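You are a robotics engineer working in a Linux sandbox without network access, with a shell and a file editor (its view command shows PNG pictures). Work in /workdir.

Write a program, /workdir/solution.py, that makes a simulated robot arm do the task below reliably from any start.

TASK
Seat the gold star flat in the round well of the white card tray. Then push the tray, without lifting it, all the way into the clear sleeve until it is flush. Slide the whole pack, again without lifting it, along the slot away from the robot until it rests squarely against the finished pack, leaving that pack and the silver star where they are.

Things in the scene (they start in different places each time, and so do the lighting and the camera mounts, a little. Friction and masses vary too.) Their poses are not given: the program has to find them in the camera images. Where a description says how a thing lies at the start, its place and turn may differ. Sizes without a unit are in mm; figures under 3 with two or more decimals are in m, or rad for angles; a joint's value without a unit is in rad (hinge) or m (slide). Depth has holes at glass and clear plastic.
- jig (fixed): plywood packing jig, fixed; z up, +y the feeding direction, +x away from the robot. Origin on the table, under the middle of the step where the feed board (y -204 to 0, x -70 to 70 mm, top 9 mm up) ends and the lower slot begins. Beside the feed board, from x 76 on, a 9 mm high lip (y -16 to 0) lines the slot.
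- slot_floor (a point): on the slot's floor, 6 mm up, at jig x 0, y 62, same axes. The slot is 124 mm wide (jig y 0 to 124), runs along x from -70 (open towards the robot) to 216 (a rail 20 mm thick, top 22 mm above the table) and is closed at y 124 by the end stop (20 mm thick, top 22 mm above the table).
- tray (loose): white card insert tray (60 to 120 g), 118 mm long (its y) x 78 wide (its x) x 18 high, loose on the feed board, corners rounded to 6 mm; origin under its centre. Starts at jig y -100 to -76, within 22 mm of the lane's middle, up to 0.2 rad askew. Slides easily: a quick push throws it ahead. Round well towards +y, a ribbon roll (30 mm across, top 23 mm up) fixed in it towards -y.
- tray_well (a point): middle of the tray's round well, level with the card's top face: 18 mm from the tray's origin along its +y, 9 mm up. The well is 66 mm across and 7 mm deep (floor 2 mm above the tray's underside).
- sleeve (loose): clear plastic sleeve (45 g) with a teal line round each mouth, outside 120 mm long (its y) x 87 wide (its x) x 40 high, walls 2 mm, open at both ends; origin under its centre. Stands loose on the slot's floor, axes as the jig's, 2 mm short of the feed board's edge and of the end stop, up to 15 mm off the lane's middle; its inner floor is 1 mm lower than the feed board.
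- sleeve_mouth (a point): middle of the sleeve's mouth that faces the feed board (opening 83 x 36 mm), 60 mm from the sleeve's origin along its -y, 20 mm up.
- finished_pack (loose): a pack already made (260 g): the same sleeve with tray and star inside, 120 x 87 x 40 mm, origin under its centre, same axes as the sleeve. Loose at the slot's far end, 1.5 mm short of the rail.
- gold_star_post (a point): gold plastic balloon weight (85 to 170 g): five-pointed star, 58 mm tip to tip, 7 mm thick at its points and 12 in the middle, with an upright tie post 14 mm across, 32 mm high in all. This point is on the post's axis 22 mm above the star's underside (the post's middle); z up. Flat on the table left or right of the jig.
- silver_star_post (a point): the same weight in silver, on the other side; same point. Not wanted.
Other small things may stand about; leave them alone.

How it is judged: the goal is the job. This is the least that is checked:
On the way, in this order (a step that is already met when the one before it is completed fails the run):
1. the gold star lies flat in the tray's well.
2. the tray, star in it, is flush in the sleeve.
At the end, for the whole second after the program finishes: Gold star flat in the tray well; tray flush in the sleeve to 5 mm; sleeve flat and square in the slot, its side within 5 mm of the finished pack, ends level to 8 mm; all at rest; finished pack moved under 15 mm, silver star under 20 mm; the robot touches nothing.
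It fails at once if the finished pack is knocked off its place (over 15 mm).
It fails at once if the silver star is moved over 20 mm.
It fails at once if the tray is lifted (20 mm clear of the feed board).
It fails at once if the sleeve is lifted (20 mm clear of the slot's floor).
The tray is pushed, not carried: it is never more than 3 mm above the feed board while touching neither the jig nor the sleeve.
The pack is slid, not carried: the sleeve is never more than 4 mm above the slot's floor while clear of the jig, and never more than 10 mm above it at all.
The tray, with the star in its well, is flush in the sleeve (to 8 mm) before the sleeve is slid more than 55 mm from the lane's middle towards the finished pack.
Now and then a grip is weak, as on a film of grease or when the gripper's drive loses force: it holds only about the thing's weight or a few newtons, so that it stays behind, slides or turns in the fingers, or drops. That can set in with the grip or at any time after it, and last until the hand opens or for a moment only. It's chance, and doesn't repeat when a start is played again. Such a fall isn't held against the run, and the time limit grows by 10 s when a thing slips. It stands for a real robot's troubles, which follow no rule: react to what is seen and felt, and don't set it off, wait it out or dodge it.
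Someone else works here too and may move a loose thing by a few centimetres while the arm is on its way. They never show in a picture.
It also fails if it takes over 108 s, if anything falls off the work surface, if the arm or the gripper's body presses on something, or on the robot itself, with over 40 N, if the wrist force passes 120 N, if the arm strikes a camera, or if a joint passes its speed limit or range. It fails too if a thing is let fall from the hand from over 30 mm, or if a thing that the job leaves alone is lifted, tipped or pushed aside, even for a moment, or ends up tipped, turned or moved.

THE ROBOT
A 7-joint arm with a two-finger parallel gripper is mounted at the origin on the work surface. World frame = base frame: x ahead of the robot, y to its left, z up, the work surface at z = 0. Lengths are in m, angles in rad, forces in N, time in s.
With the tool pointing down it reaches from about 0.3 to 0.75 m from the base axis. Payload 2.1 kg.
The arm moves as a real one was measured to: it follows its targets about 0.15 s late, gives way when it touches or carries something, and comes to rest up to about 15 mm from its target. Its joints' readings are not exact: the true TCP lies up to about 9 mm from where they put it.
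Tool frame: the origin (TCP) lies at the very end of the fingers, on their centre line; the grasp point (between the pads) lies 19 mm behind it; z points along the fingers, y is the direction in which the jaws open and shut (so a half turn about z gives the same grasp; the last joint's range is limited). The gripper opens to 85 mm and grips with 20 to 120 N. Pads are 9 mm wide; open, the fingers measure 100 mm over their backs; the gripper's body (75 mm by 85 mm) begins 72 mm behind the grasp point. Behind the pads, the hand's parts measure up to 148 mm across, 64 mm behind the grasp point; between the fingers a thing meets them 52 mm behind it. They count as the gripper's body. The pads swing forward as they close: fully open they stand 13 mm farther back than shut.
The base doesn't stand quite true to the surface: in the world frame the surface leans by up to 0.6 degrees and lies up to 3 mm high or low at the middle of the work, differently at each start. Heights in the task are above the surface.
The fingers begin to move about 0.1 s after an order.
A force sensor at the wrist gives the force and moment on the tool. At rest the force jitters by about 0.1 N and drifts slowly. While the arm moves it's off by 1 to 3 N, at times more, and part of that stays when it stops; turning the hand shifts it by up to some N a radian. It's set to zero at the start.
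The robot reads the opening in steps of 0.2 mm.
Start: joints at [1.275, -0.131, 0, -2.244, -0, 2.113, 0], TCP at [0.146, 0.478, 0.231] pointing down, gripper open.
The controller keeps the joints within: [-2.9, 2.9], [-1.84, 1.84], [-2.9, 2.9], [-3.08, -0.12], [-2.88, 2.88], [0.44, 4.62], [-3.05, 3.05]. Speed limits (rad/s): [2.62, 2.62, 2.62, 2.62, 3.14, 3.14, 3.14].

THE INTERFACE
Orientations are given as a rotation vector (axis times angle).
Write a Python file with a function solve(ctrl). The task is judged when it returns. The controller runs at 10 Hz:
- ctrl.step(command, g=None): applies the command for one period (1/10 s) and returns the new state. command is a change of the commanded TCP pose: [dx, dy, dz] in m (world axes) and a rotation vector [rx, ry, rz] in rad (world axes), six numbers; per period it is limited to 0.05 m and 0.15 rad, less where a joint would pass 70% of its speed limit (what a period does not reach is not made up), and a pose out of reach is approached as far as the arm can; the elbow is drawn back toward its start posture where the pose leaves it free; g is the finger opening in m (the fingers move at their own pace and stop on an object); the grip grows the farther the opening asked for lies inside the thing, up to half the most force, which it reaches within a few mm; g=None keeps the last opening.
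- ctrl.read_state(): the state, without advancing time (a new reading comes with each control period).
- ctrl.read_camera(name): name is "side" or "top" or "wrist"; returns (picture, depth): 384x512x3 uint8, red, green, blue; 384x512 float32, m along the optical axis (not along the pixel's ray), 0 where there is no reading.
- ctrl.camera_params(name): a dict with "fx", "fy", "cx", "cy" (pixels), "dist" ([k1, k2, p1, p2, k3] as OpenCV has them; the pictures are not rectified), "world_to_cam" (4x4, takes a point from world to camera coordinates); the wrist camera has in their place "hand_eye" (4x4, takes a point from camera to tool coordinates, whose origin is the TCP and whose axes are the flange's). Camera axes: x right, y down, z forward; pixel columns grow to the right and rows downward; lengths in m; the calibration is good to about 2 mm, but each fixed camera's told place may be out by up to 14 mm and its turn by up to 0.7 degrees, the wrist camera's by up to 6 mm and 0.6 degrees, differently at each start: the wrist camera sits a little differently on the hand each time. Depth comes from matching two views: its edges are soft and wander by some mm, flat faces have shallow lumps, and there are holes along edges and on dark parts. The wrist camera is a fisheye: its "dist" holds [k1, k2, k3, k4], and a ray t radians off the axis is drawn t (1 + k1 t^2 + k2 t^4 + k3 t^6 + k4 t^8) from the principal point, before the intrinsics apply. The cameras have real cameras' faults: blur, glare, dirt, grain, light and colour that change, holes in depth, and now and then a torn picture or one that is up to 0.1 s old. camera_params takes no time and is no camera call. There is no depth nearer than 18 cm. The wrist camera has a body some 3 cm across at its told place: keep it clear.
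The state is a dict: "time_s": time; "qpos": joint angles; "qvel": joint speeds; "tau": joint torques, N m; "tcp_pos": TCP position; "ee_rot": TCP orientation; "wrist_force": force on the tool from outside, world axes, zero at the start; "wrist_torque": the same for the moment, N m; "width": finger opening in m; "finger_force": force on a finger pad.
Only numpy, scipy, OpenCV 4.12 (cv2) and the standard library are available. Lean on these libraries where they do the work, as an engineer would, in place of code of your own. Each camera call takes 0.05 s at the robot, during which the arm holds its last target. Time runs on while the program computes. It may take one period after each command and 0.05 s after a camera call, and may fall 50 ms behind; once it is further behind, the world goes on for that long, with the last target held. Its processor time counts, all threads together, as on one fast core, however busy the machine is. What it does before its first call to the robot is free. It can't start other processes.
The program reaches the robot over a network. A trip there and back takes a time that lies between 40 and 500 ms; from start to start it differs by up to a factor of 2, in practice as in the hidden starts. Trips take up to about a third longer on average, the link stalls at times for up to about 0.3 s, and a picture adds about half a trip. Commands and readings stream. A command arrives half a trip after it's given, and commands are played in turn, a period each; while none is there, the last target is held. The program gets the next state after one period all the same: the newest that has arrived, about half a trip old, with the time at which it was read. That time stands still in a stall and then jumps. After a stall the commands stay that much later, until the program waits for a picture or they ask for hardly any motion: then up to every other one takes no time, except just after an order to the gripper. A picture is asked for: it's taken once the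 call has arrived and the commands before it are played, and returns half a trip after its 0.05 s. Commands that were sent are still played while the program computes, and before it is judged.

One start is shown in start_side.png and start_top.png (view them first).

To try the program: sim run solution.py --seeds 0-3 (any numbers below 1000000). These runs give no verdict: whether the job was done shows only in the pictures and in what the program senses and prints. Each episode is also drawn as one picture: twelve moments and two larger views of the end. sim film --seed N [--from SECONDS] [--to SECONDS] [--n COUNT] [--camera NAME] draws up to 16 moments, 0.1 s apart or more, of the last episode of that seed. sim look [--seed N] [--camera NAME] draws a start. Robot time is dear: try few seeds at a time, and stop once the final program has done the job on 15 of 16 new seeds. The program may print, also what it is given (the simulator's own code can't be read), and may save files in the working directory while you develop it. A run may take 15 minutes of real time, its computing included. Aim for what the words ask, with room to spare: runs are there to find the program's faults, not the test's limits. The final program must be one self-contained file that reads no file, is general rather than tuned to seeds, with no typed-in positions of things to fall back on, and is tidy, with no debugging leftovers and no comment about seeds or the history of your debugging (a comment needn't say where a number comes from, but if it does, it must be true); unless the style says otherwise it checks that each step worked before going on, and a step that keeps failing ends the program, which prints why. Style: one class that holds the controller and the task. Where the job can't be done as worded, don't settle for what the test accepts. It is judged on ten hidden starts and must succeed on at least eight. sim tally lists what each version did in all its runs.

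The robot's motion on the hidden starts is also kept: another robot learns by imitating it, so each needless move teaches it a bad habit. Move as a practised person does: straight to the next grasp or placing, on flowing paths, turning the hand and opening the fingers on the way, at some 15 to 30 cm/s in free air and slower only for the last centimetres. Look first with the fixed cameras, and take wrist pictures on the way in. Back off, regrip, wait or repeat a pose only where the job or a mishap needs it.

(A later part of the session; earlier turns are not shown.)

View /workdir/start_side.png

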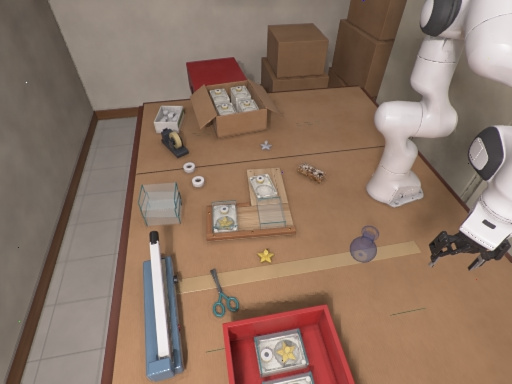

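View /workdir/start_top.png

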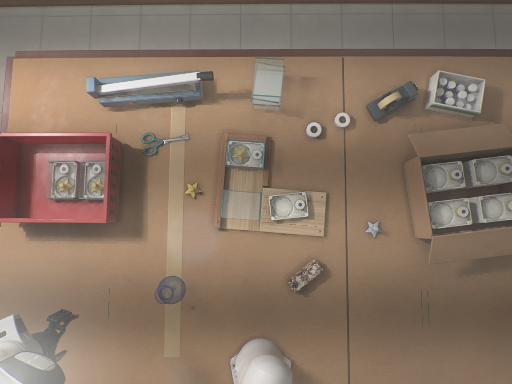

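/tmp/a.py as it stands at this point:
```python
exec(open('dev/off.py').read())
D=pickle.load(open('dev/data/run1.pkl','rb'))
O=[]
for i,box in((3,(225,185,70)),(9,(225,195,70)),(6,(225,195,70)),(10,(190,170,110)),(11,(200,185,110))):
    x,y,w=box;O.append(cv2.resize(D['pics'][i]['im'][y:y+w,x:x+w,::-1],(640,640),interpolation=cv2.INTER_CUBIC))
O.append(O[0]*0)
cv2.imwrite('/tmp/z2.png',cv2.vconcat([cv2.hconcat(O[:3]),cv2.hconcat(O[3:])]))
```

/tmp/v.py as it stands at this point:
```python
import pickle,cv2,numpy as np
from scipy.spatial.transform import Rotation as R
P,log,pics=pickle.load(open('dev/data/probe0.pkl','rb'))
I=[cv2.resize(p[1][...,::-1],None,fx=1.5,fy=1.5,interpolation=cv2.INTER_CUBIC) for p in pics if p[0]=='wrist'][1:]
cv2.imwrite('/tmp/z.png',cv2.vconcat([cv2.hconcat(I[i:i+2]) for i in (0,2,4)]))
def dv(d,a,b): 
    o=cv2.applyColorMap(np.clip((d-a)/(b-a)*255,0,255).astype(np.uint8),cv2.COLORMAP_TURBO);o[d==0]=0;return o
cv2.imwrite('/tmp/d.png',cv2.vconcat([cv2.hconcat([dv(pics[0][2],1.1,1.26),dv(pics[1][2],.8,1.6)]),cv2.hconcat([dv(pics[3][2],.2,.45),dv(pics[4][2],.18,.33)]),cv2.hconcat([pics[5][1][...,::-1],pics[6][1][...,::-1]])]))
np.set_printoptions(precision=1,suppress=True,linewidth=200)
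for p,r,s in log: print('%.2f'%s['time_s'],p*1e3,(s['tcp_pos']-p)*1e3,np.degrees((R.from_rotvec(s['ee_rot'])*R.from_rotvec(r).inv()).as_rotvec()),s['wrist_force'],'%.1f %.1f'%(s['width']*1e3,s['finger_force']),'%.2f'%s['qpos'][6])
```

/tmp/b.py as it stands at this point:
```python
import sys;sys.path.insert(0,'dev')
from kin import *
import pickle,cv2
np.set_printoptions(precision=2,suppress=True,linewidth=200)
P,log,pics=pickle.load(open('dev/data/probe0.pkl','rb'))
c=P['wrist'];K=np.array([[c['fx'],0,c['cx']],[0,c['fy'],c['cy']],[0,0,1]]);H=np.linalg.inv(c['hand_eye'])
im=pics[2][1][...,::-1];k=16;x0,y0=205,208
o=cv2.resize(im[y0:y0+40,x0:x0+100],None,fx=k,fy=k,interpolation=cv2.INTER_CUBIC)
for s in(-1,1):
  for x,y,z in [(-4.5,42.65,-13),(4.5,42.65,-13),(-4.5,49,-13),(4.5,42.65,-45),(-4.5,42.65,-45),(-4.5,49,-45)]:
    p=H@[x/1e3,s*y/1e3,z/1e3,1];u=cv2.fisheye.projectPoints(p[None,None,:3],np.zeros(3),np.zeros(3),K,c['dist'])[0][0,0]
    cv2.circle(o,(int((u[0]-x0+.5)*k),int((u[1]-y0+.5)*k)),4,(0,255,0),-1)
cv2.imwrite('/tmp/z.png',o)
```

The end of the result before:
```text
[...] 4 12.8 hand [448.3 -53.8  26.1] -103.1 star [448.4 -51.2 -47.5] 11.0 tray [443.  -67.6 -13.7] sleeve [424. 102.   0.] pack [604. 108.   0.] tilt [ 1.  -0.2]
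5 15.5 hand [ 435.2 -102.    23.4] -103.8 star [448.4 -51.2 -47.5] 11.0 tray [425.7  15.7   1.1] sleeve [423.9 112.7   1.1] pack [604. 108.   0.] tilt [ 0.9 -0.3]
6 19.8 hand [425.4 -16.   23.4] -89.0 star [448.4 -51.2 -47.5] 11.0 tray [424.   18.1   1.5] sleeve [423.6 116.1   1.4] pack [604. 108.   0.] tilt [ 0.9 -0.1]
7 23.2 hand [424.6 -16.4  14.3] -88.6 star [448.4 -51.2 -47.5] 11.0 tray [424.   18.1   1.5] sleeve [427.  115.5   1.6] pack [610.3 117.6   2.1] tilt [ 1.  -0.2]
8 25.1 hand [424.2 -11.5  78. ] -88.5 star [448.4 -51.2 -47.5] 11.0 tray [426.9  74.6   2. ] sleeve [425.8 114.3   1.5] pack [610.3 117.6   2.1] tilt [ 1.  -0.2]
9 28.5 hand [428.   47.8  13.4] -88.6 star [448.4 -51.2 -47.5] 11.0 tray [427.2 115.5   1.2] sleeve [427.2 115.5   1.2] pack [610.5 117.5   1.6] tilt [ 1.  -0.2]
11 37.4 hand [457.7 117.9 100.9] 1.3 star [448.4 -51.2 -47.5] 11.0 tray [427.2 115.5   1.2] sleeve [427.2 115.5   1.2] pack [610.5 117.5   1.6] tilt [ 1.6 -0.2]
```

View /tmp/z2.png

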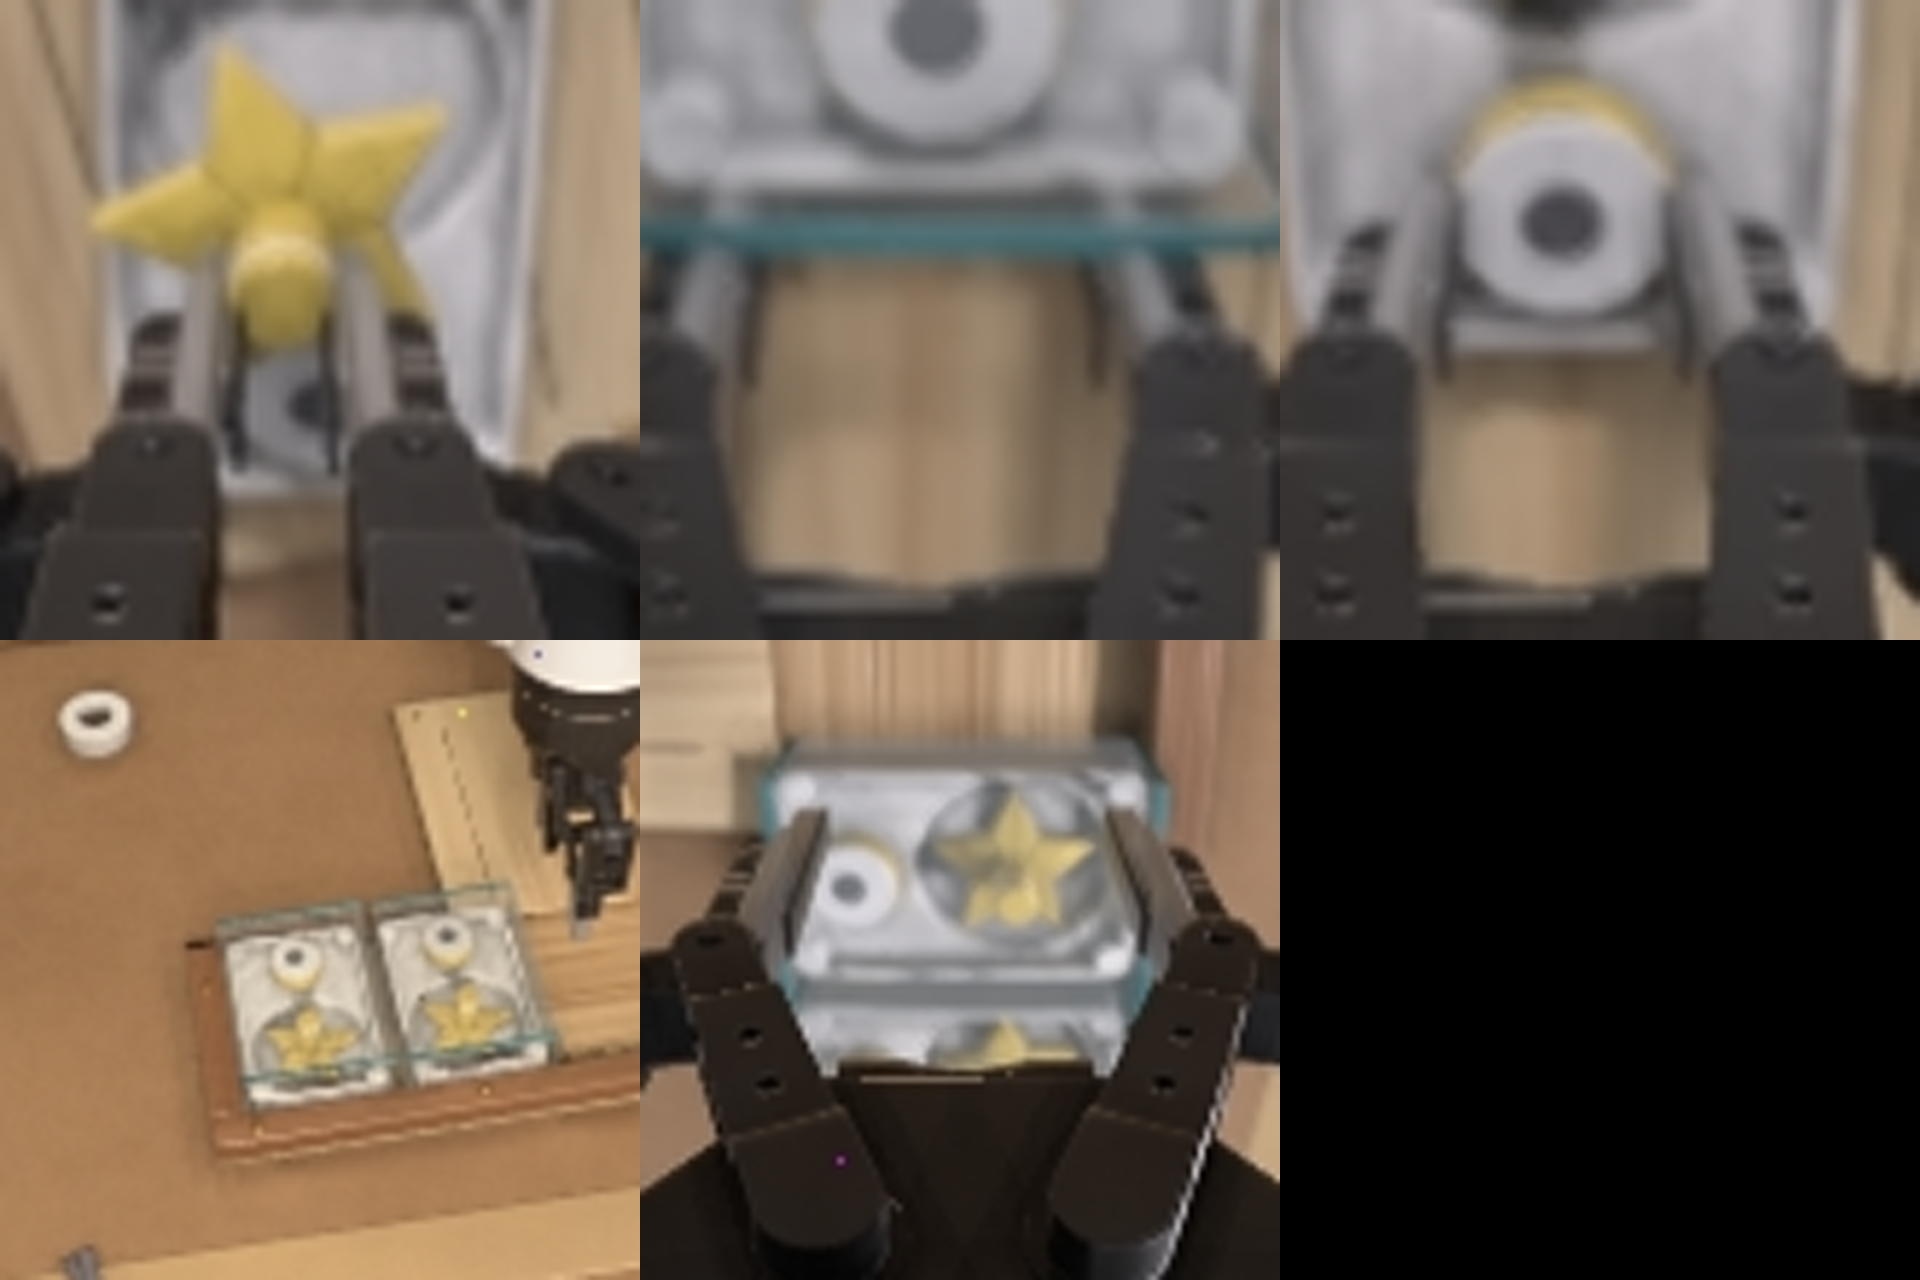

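```bash
cd /workdir; cat > /tmp/a.py <<'E'
exec(open('dev/off.py').read())
D=pickle.load(open('dev/data/run1.pkl','rb'))
def view(i):
    p=D['pics'][i];j=PackingJob(Fake(D['P'],p));j.hand_eye=p['hand_eye'];k=D['pics'][i+1]['know'] if i+1<len(D['pics']) else D['know']
    for n in k:setattr(j,n,k[n].copy())
    return j,j.look(p['name'])
for l in D['log']:
    t=l['st']['time_s']
    if (5.8<t<6.3 or 11.9<t<12.4 or 16.5<t<16.8 or 21.4<t<22.4 or 27<t<28.1 or 32.8<t<34):
        z=l['table'][:3,:3].T@Rotation.from_rotvec(l['st']['ee_rot']).apply([0,0,1]);print('%.1f'%t,np.degrees(z[:2]),l['st']['wrist_force'],l['st']['wrist_torque']*1e3)
for i in(2,3,4):
    j,v=view(i);print(i,star_support(v,j.star,float(j.star_z)))
for i in(3,4,5,6,7,8,9):
    j,v=view(i);j.pack=np.array([.608,.116,.03]);j.sleeve=np.array([.425,.114,.02]);j.find_pack(v);j.find_sleeve(v);print(i,mm(j.sleeve),mm(j.pack),mm(relative(j.sleeve,j.pack)))
r,sc=j.find_roll(v,j.sleeve,.012);print(sc,mm(relative(j.sleeve,refine(v,-v.light,ROLL_CORE,r))),mm(relative(j.sleeve,refine(v,v.pale,TRAY,j.sleeve))))
for i in(10,11):
    j,v=view(i);g=compose(j.pack,-.087,0)
    a=search(v,v.pale,SLEEVE,j.pack,.03,.1,.12);b=search(v,v.pale,SLEEVE,g,.03,.1,.12);A=refine(v,v.pale,SLEEVE,a[0]);B=refine(v,v.pale,SLEEVE,b[0])
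    print(i,a[1],b[1],mm(A),mm(B),mm(relative(A,B)))
    if i==10:o=draw(v,D['pics'][i]['im'],[(SLEEVE,A,0),(SLEEVE,B,0)],k=8)[1500:2100,1550:2350]
    else:o2=draw(v,D['pics'][i]['im'],[(SLEEVE,A,0),(SLEEVE,B,0)],k=8)[1550:2150,1650:2450]
cv2.imwrite('/tmp/z.png',cv2.hconcat([o,o2]))
E
python3 /tmp/a.py
```

View /tmp/z.png

```text
5.9 [-0.1 -0.3] [ 0.  -0.1 -0.5] [35.9 25.4  3.8]
6.0 [-0.1 -0.3] [ 0.2 -0.1 -0.3] [33.1 27.8  0.8]
6.0 [-0.  -0.2] [-0.  -0.1 -0.2] [41.7 22.  -7.1]
6.2 [ 0.  -0.2] [0.6 0.5 0.3] [ 202.8 -110.3   10.6]
11.9 [-0.7 -0.1] [-0.   0.1 -1.8] [  -0.4 -135.7   -1.6]
12.0 [-0.7 -0.1] [-0.3 -0.4 -2.1] [   6.4 -127.3   -6.6]
12.2 [-0.7 -0.1] [-5.7  0.2 11.4] [ 218.1 1377.4   22.2]
12.3 [-0.7 -0. ] [-5.7  0.4 11.6] [ 260.4 1377.5   26.2]
12.4 [-0.7 -0. ] [-5.7  0.4 11.7] [ 256.6 1377.    15.5]
16.6 [-0.3 -0. ] [ 0.7 -2.6  2.8] [-583.5 -208.8  -31.4]
16.7 [-0.3 -0.1] [ 0.3 -3.   3.5] [-599.7 -207.   -23.1]
16.8 [-0.2 -0.1] [ 0.7 -2.8  3.3] [-615.6 -215.6  -20.2]
21.5 [-0.5 -0.2] [-1.4 -4.2  6.2] [-1127.9   314.4    20.8]
21.6 [-0.3 -0.2] [-1.1 -3.9  3.4] [-823.6   82.7   21.2]
21.7 [-0.3 -0.2] [ 0.4 -5.5  2.3] [-1327.8  -149.7   -20.9]
21.8 [-0.3 -0.2] [-0.5 -5.6  2.6] [-1384.1    79.2    33.8]
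21.9 [-0.3 -0.2] [-0.8 -5.3  2.5] [-1418.9   194.8    66.6]
22.0 [-0.3 -0.3] [-1.  -5.5  2.4] [-1473.9   190.8    61.8]
22.1 [-0.2 -0.3] [-1.8 -9.8  3.7] [-2471.5   383.9    34.6]
22.2 [-0.2 -0.4] [-1.7 -9.7  4.5] [-2537.2   409.8    44. ]
22.2 [-0.2 -0.4] [-2.  -9.7  4.7] [-2575.5   398.     36.2]
27.1 [-0.4 -0.1] [-2.2 -8.5  2.9] [-2328.2   539.8    17.5]
27.2 [-0.4 -0.3] [-2.3 -9.4  2.3] [-2296.    470.6    59.5]
27.3 [-0.4 -0.4] [-2.4 -8.1  0.9] [-2062.1   449.1    45.7]
27.4 [-0.3 -0.4] [-1.8 -6.6 -0.2] [-1836.4   406.4    38.4]
27.5 [-0.3 -0.3] [-1.7 -6.3 -0.8] [-1721.    370.8    30.8]
27.6 [-0.4 -0.3] [-1.  -6.6 -1.2] [-1731.    215.7    -1.5]
27.7 [-0.4 -0.3] [-1.1 -7.3 -0.5] [-1844.9   178.4     7.7]
27.8 [-0.5 -0.3] [-1.2 -7.4 -0.6] [-1815.2   153.5     5.8]
27.9 [-0.5 -0.3] [-0.8 -7.3 -0.7] [-1820.5   127.4     0.9]
28.0 [-0.5 -0.3] [ -1.6 -11.1   0.7] [-2660.1   275.    -35.2]
32.8 [ 0.3 -0.2] [-1.5  0.1  1.2] [ 55.  312.8   1.1]
33.0 [ 0.3 -0.2] [-1.1 -0.6  1.1] [ 42.7 300.5  -4. ]
33.0 [ 0.3 -0.2] [-0.9 -0.4  0.9] [ 39.2 298.7   0.9]
33.2 [ 0.3 -0.2] [-1.3 -0.4  0.6] [ 45.8 280.5  -8.7]
33.3 [ 0.3 -0.2] [-1.  -0.3  1.2] [ 47.9 267.1  -5.6]
33.4 [ 0.2 -0.3] [-1.2 -0.7  0.9] [ 41.5 279.3  -8.9]
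33.5 [ 0.2 -0.3] [-1.  -0.6  0.8] [ 25.3 280.6  -7.1]
33.6 [-0.  -0.3] [-6.  -0.5  6.1] [  62.4 1571.1  -17.6]
33.7 [-0.3 -0.4] [-5.2  0.1  3. ] [ 132.1 1304.7  -25.3]
33.8 [-0.5 -0.4] [-5.2 -0.   2.8] [ 185.8 1347.9  -18.5]
33.9 [-0.6 -0.5] [-5.5  0.2  2.5] [ 223.  1354.9  -12.8]
34.0 [-0.7 -0.5] [-5.1  0.1  1.7] [ 197.3 1262.5  -11.5]
2 (np.float64(0.0006885058558120331), array([-0.,  0.]))
3 (np.float64(0.06392628494021621), array([-0.,  0.]))
4 (np.float64(0.011420477193084866), array([0., 0.]))
3 [423.7 112.7   1. ] [608.5 116.5   1.1] [184.8   0.5   0.1]
4 [424.2 113.2   1.1] [609.3 118.    1.6] [185.2   1.3   0.5]
5 [423.9 112.7   1.1] [609.5 116.7   1.4] [185.6   0.4   0.3]
6 [423.6 116.1   1.4] [609.3 120.3   2. ] [185.7  -0.3   0.6]
7 [427.  115.5   1.6] [610.3 117.7   2. ] [183.3  -3.    0.4]
8 [425.8 114.3   1.5] [608.8 115.8   1.7] [182.9  -3.3   0.2]
9 [427.2 115.5   1.2] [610.5 117.5   1.6] [183.3  -1.8   0.4]
0.953951358795166 [  1.  -38.1   0. ] [ 0.4 -1.5  0.8]
10 0.7466326951980591 0.7231346368789673 [607.6 140.5   0.5] [512.9 137.1   0.7] [-94.7  -2.6   0.2]
11 0.12937027215957642 0.3732258379459381 [589.5 125.2  -0.3] [518.4 118.1   1.7] [-71.1  -7.4   2. ]
```

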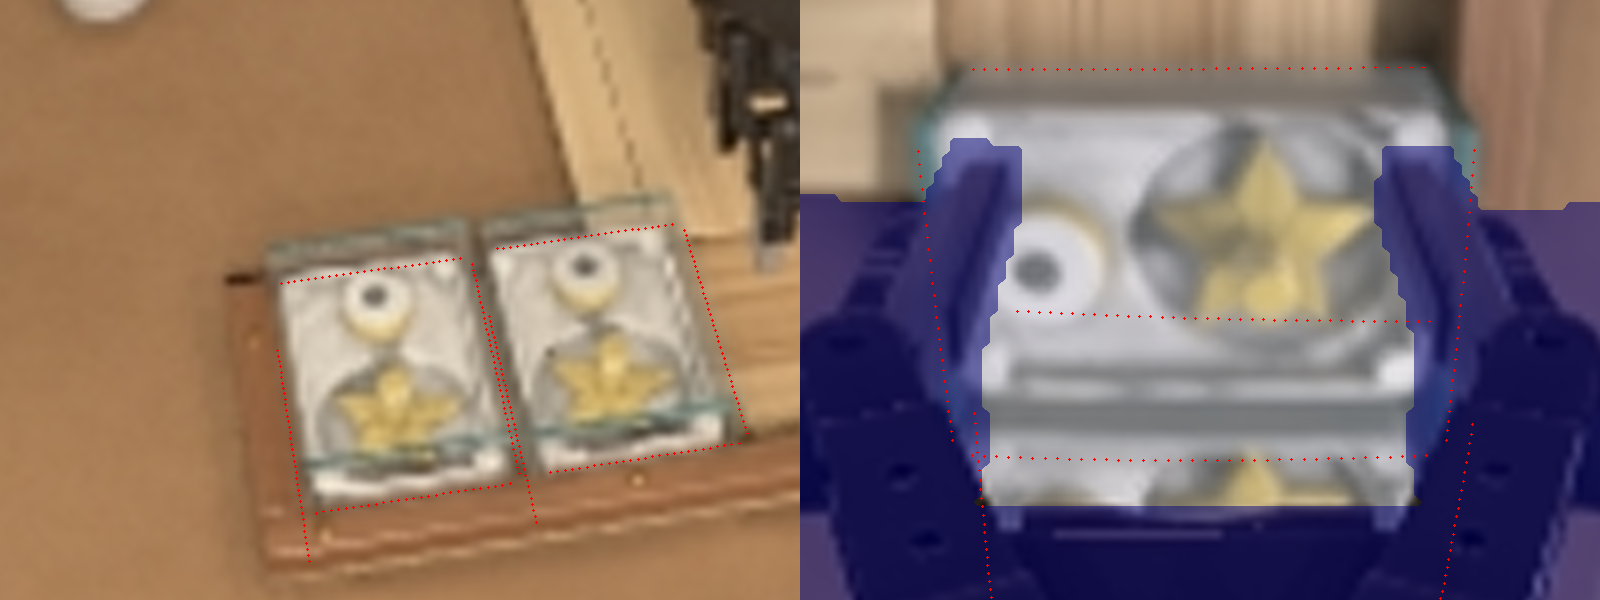

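```bash
cd /workdir; cat > /tmp/b.py <<'E'
exec(open('/tmp/a.py').read().split("for l in D")[0])
O=[]
for i,c,z in((10,(.56,.125),.046),(10,(.56,.125),.027),(11,(.56,.117),.046),(8,(.56,.117),.046),(8,(.56,.117),.006),(3,(.56,.117),.027)):
    j,v=view(i);px=plan_view(v,np.array(c),z,601,.0004);o=cv2.remap(D['pics'][i]['im'],px,None,cv2.INTER_CUBIC)[...,::-1].copy()
    for x in range(440,690,10):
        u=int((x/1e3-c[0])/.0004+300);cv2.line(o,(u,0),(u,20 if x%50 else 40),(0,0,255))
        if x%50==0:cv2.putText(o,str(x),(u-15,55),0,.5,(0,0,255))
    O.append(o)
cv2.imwrite('/tmp/z.png',cv2.vconcat([cv2.hconcat(O[:3]),cv2.hconcat(O[3:])]))
for i in(1,3,4,8,10,11):
    j,v=view(i)
    for g in((.609,.117),(.520,.116)):
        r,sc=j.find_roll(v,np.r_[g,0.02],.02)
        if sc>.6:print(i,sc,mm(refine(v,-v.light,ROLL_CORE,r)))
E
python3 /tmp/b.py; sim film --seed 3 --from 33 --to 34.2 --n 4 --camera wrist
```

View /tmp/z.png

```text
1 0.9011508822441101 [604.2  71.1   1.1]
3 0.9449403285980225 [607.9  79.4   1.1]
4 0.9545732736587524 [608.2  80.    1.1]
8 0.9330897331237793 [608.   79.7   1.1]
10 0.8890844583511353 [607.7  84.5   1.1]
10 0.8896853923797607 [514.1  82.7   1.1]
11 0.9469707012176514 [518.5  80.1   1.1]
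picture: /workdir/pics/part_0_3.png
```

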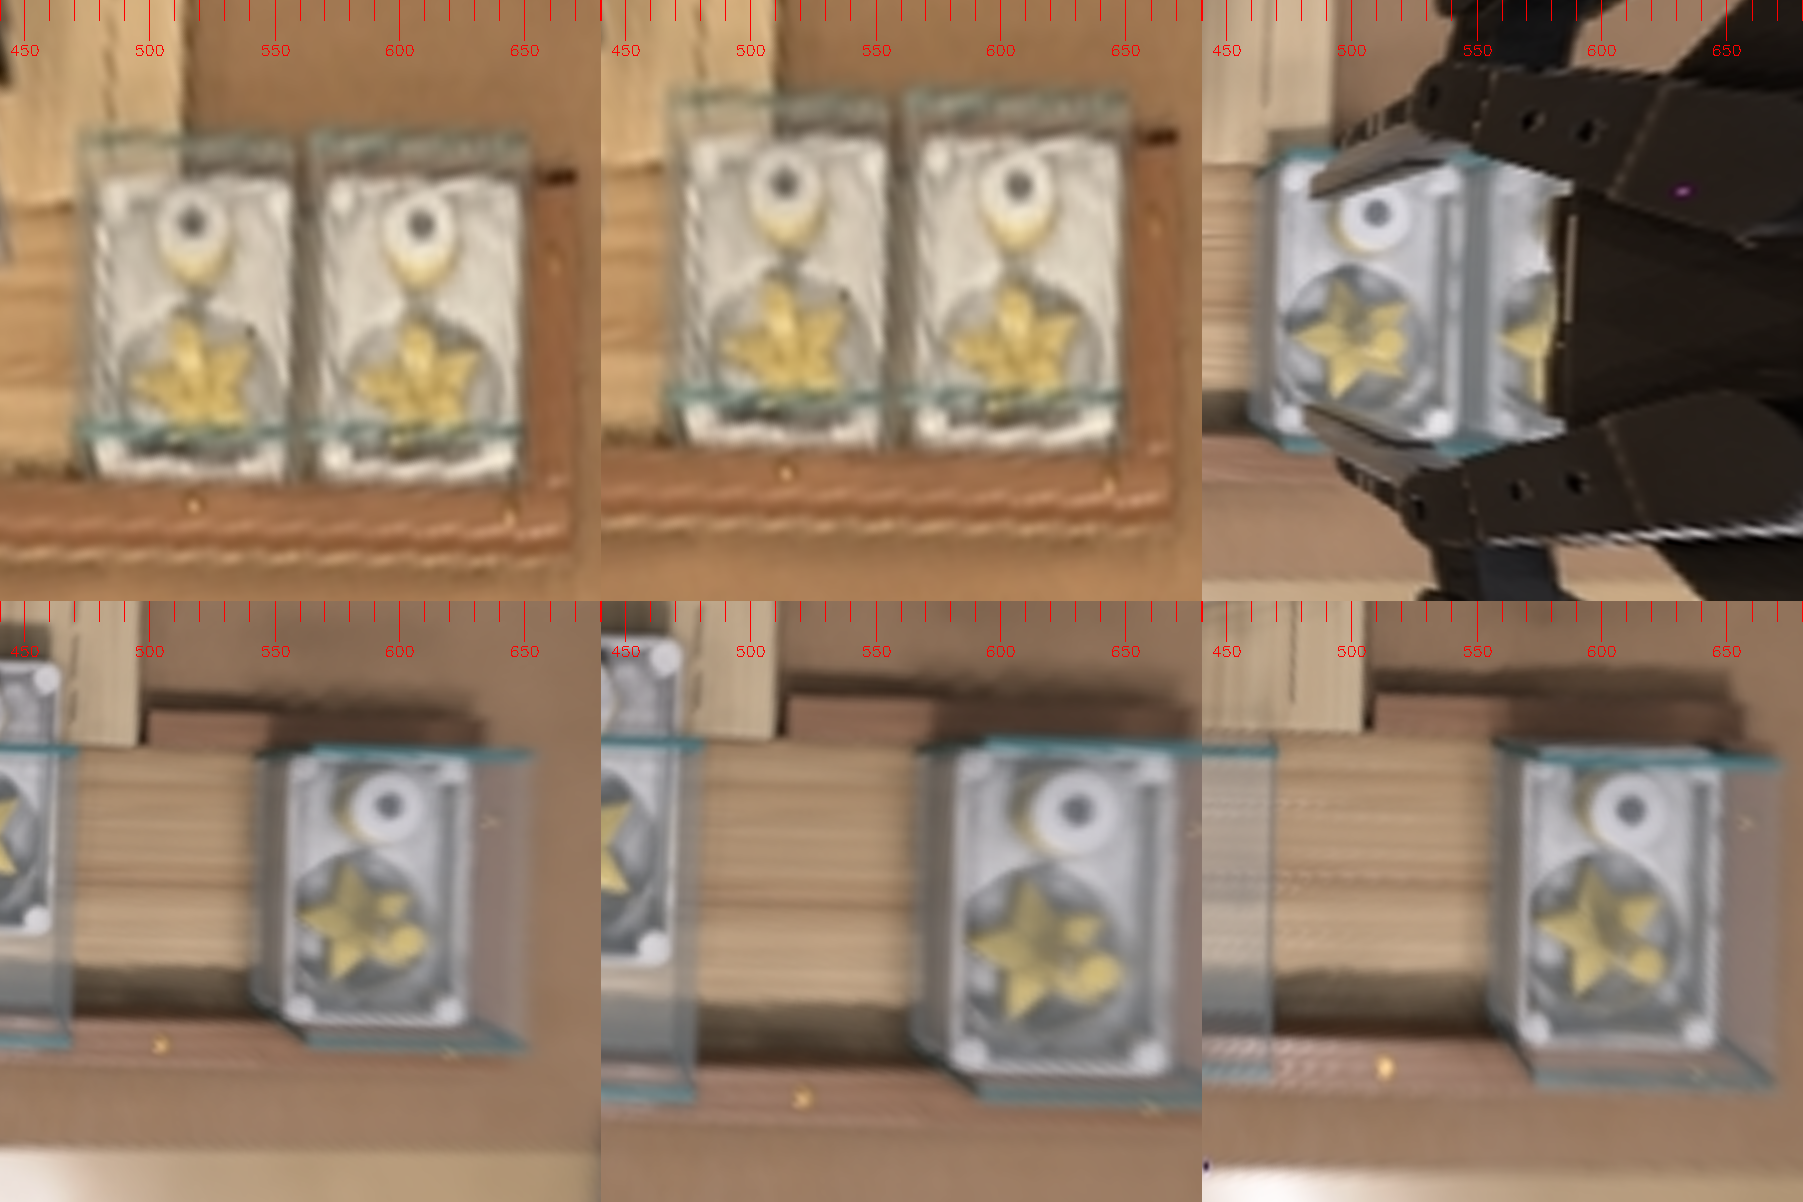

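```bash
cd /workdir; cat > /tmp/b.py <<'E'
exec(open('/tmp/a.py').read().split("for l in D")[0])
j,v=view(10);im=D['pics'][10]['im'];O=[]
j2,v2=view(1)
def ov(v,im,c,box,k=8):
    x,y,w=box;o=cv2.resize(im[y:y+w,x:x+w,::-1],None,fx=k,fy=k,interpolation=cv2.INTER_CUBIC)
    for z in (0,.05,.1,.15):
        for u in project(v,np.c_[rosette([.03],40)+c,np.full(40,z)]):cv2.circle(o,(int((u[0]-x+.5)*k),int((u[1]-y+.5)*k)),2,(0,0,255),-1)
    return o
P,log,pics=pickle.load(open('dev/data/probe0.pkl','rb'))
p=pics[1];jj=PackingJob(Fake(P,dict(name='side',im=p[1],d=p[2],st=p[3])));vs=jj.look('side')
u=project(vs,np.array([[.25,.27,.05]]))[0].astype(int);u2=project(v2,np.array([[.25,.27,.05]]))[0].astype(int)
cv2.imwrite('/tmp/z.png',cv2.hconcat([ov(vs,p[1],[.245,.275],(u[0]-40,u[1]-40,80)),ov(v2,D['pics'][1]['im'],[.245,.275],(u2[0]-40,u2[1]-40,80))]))
E
python3 /tmp/b.py
```

View /tmp/z.png

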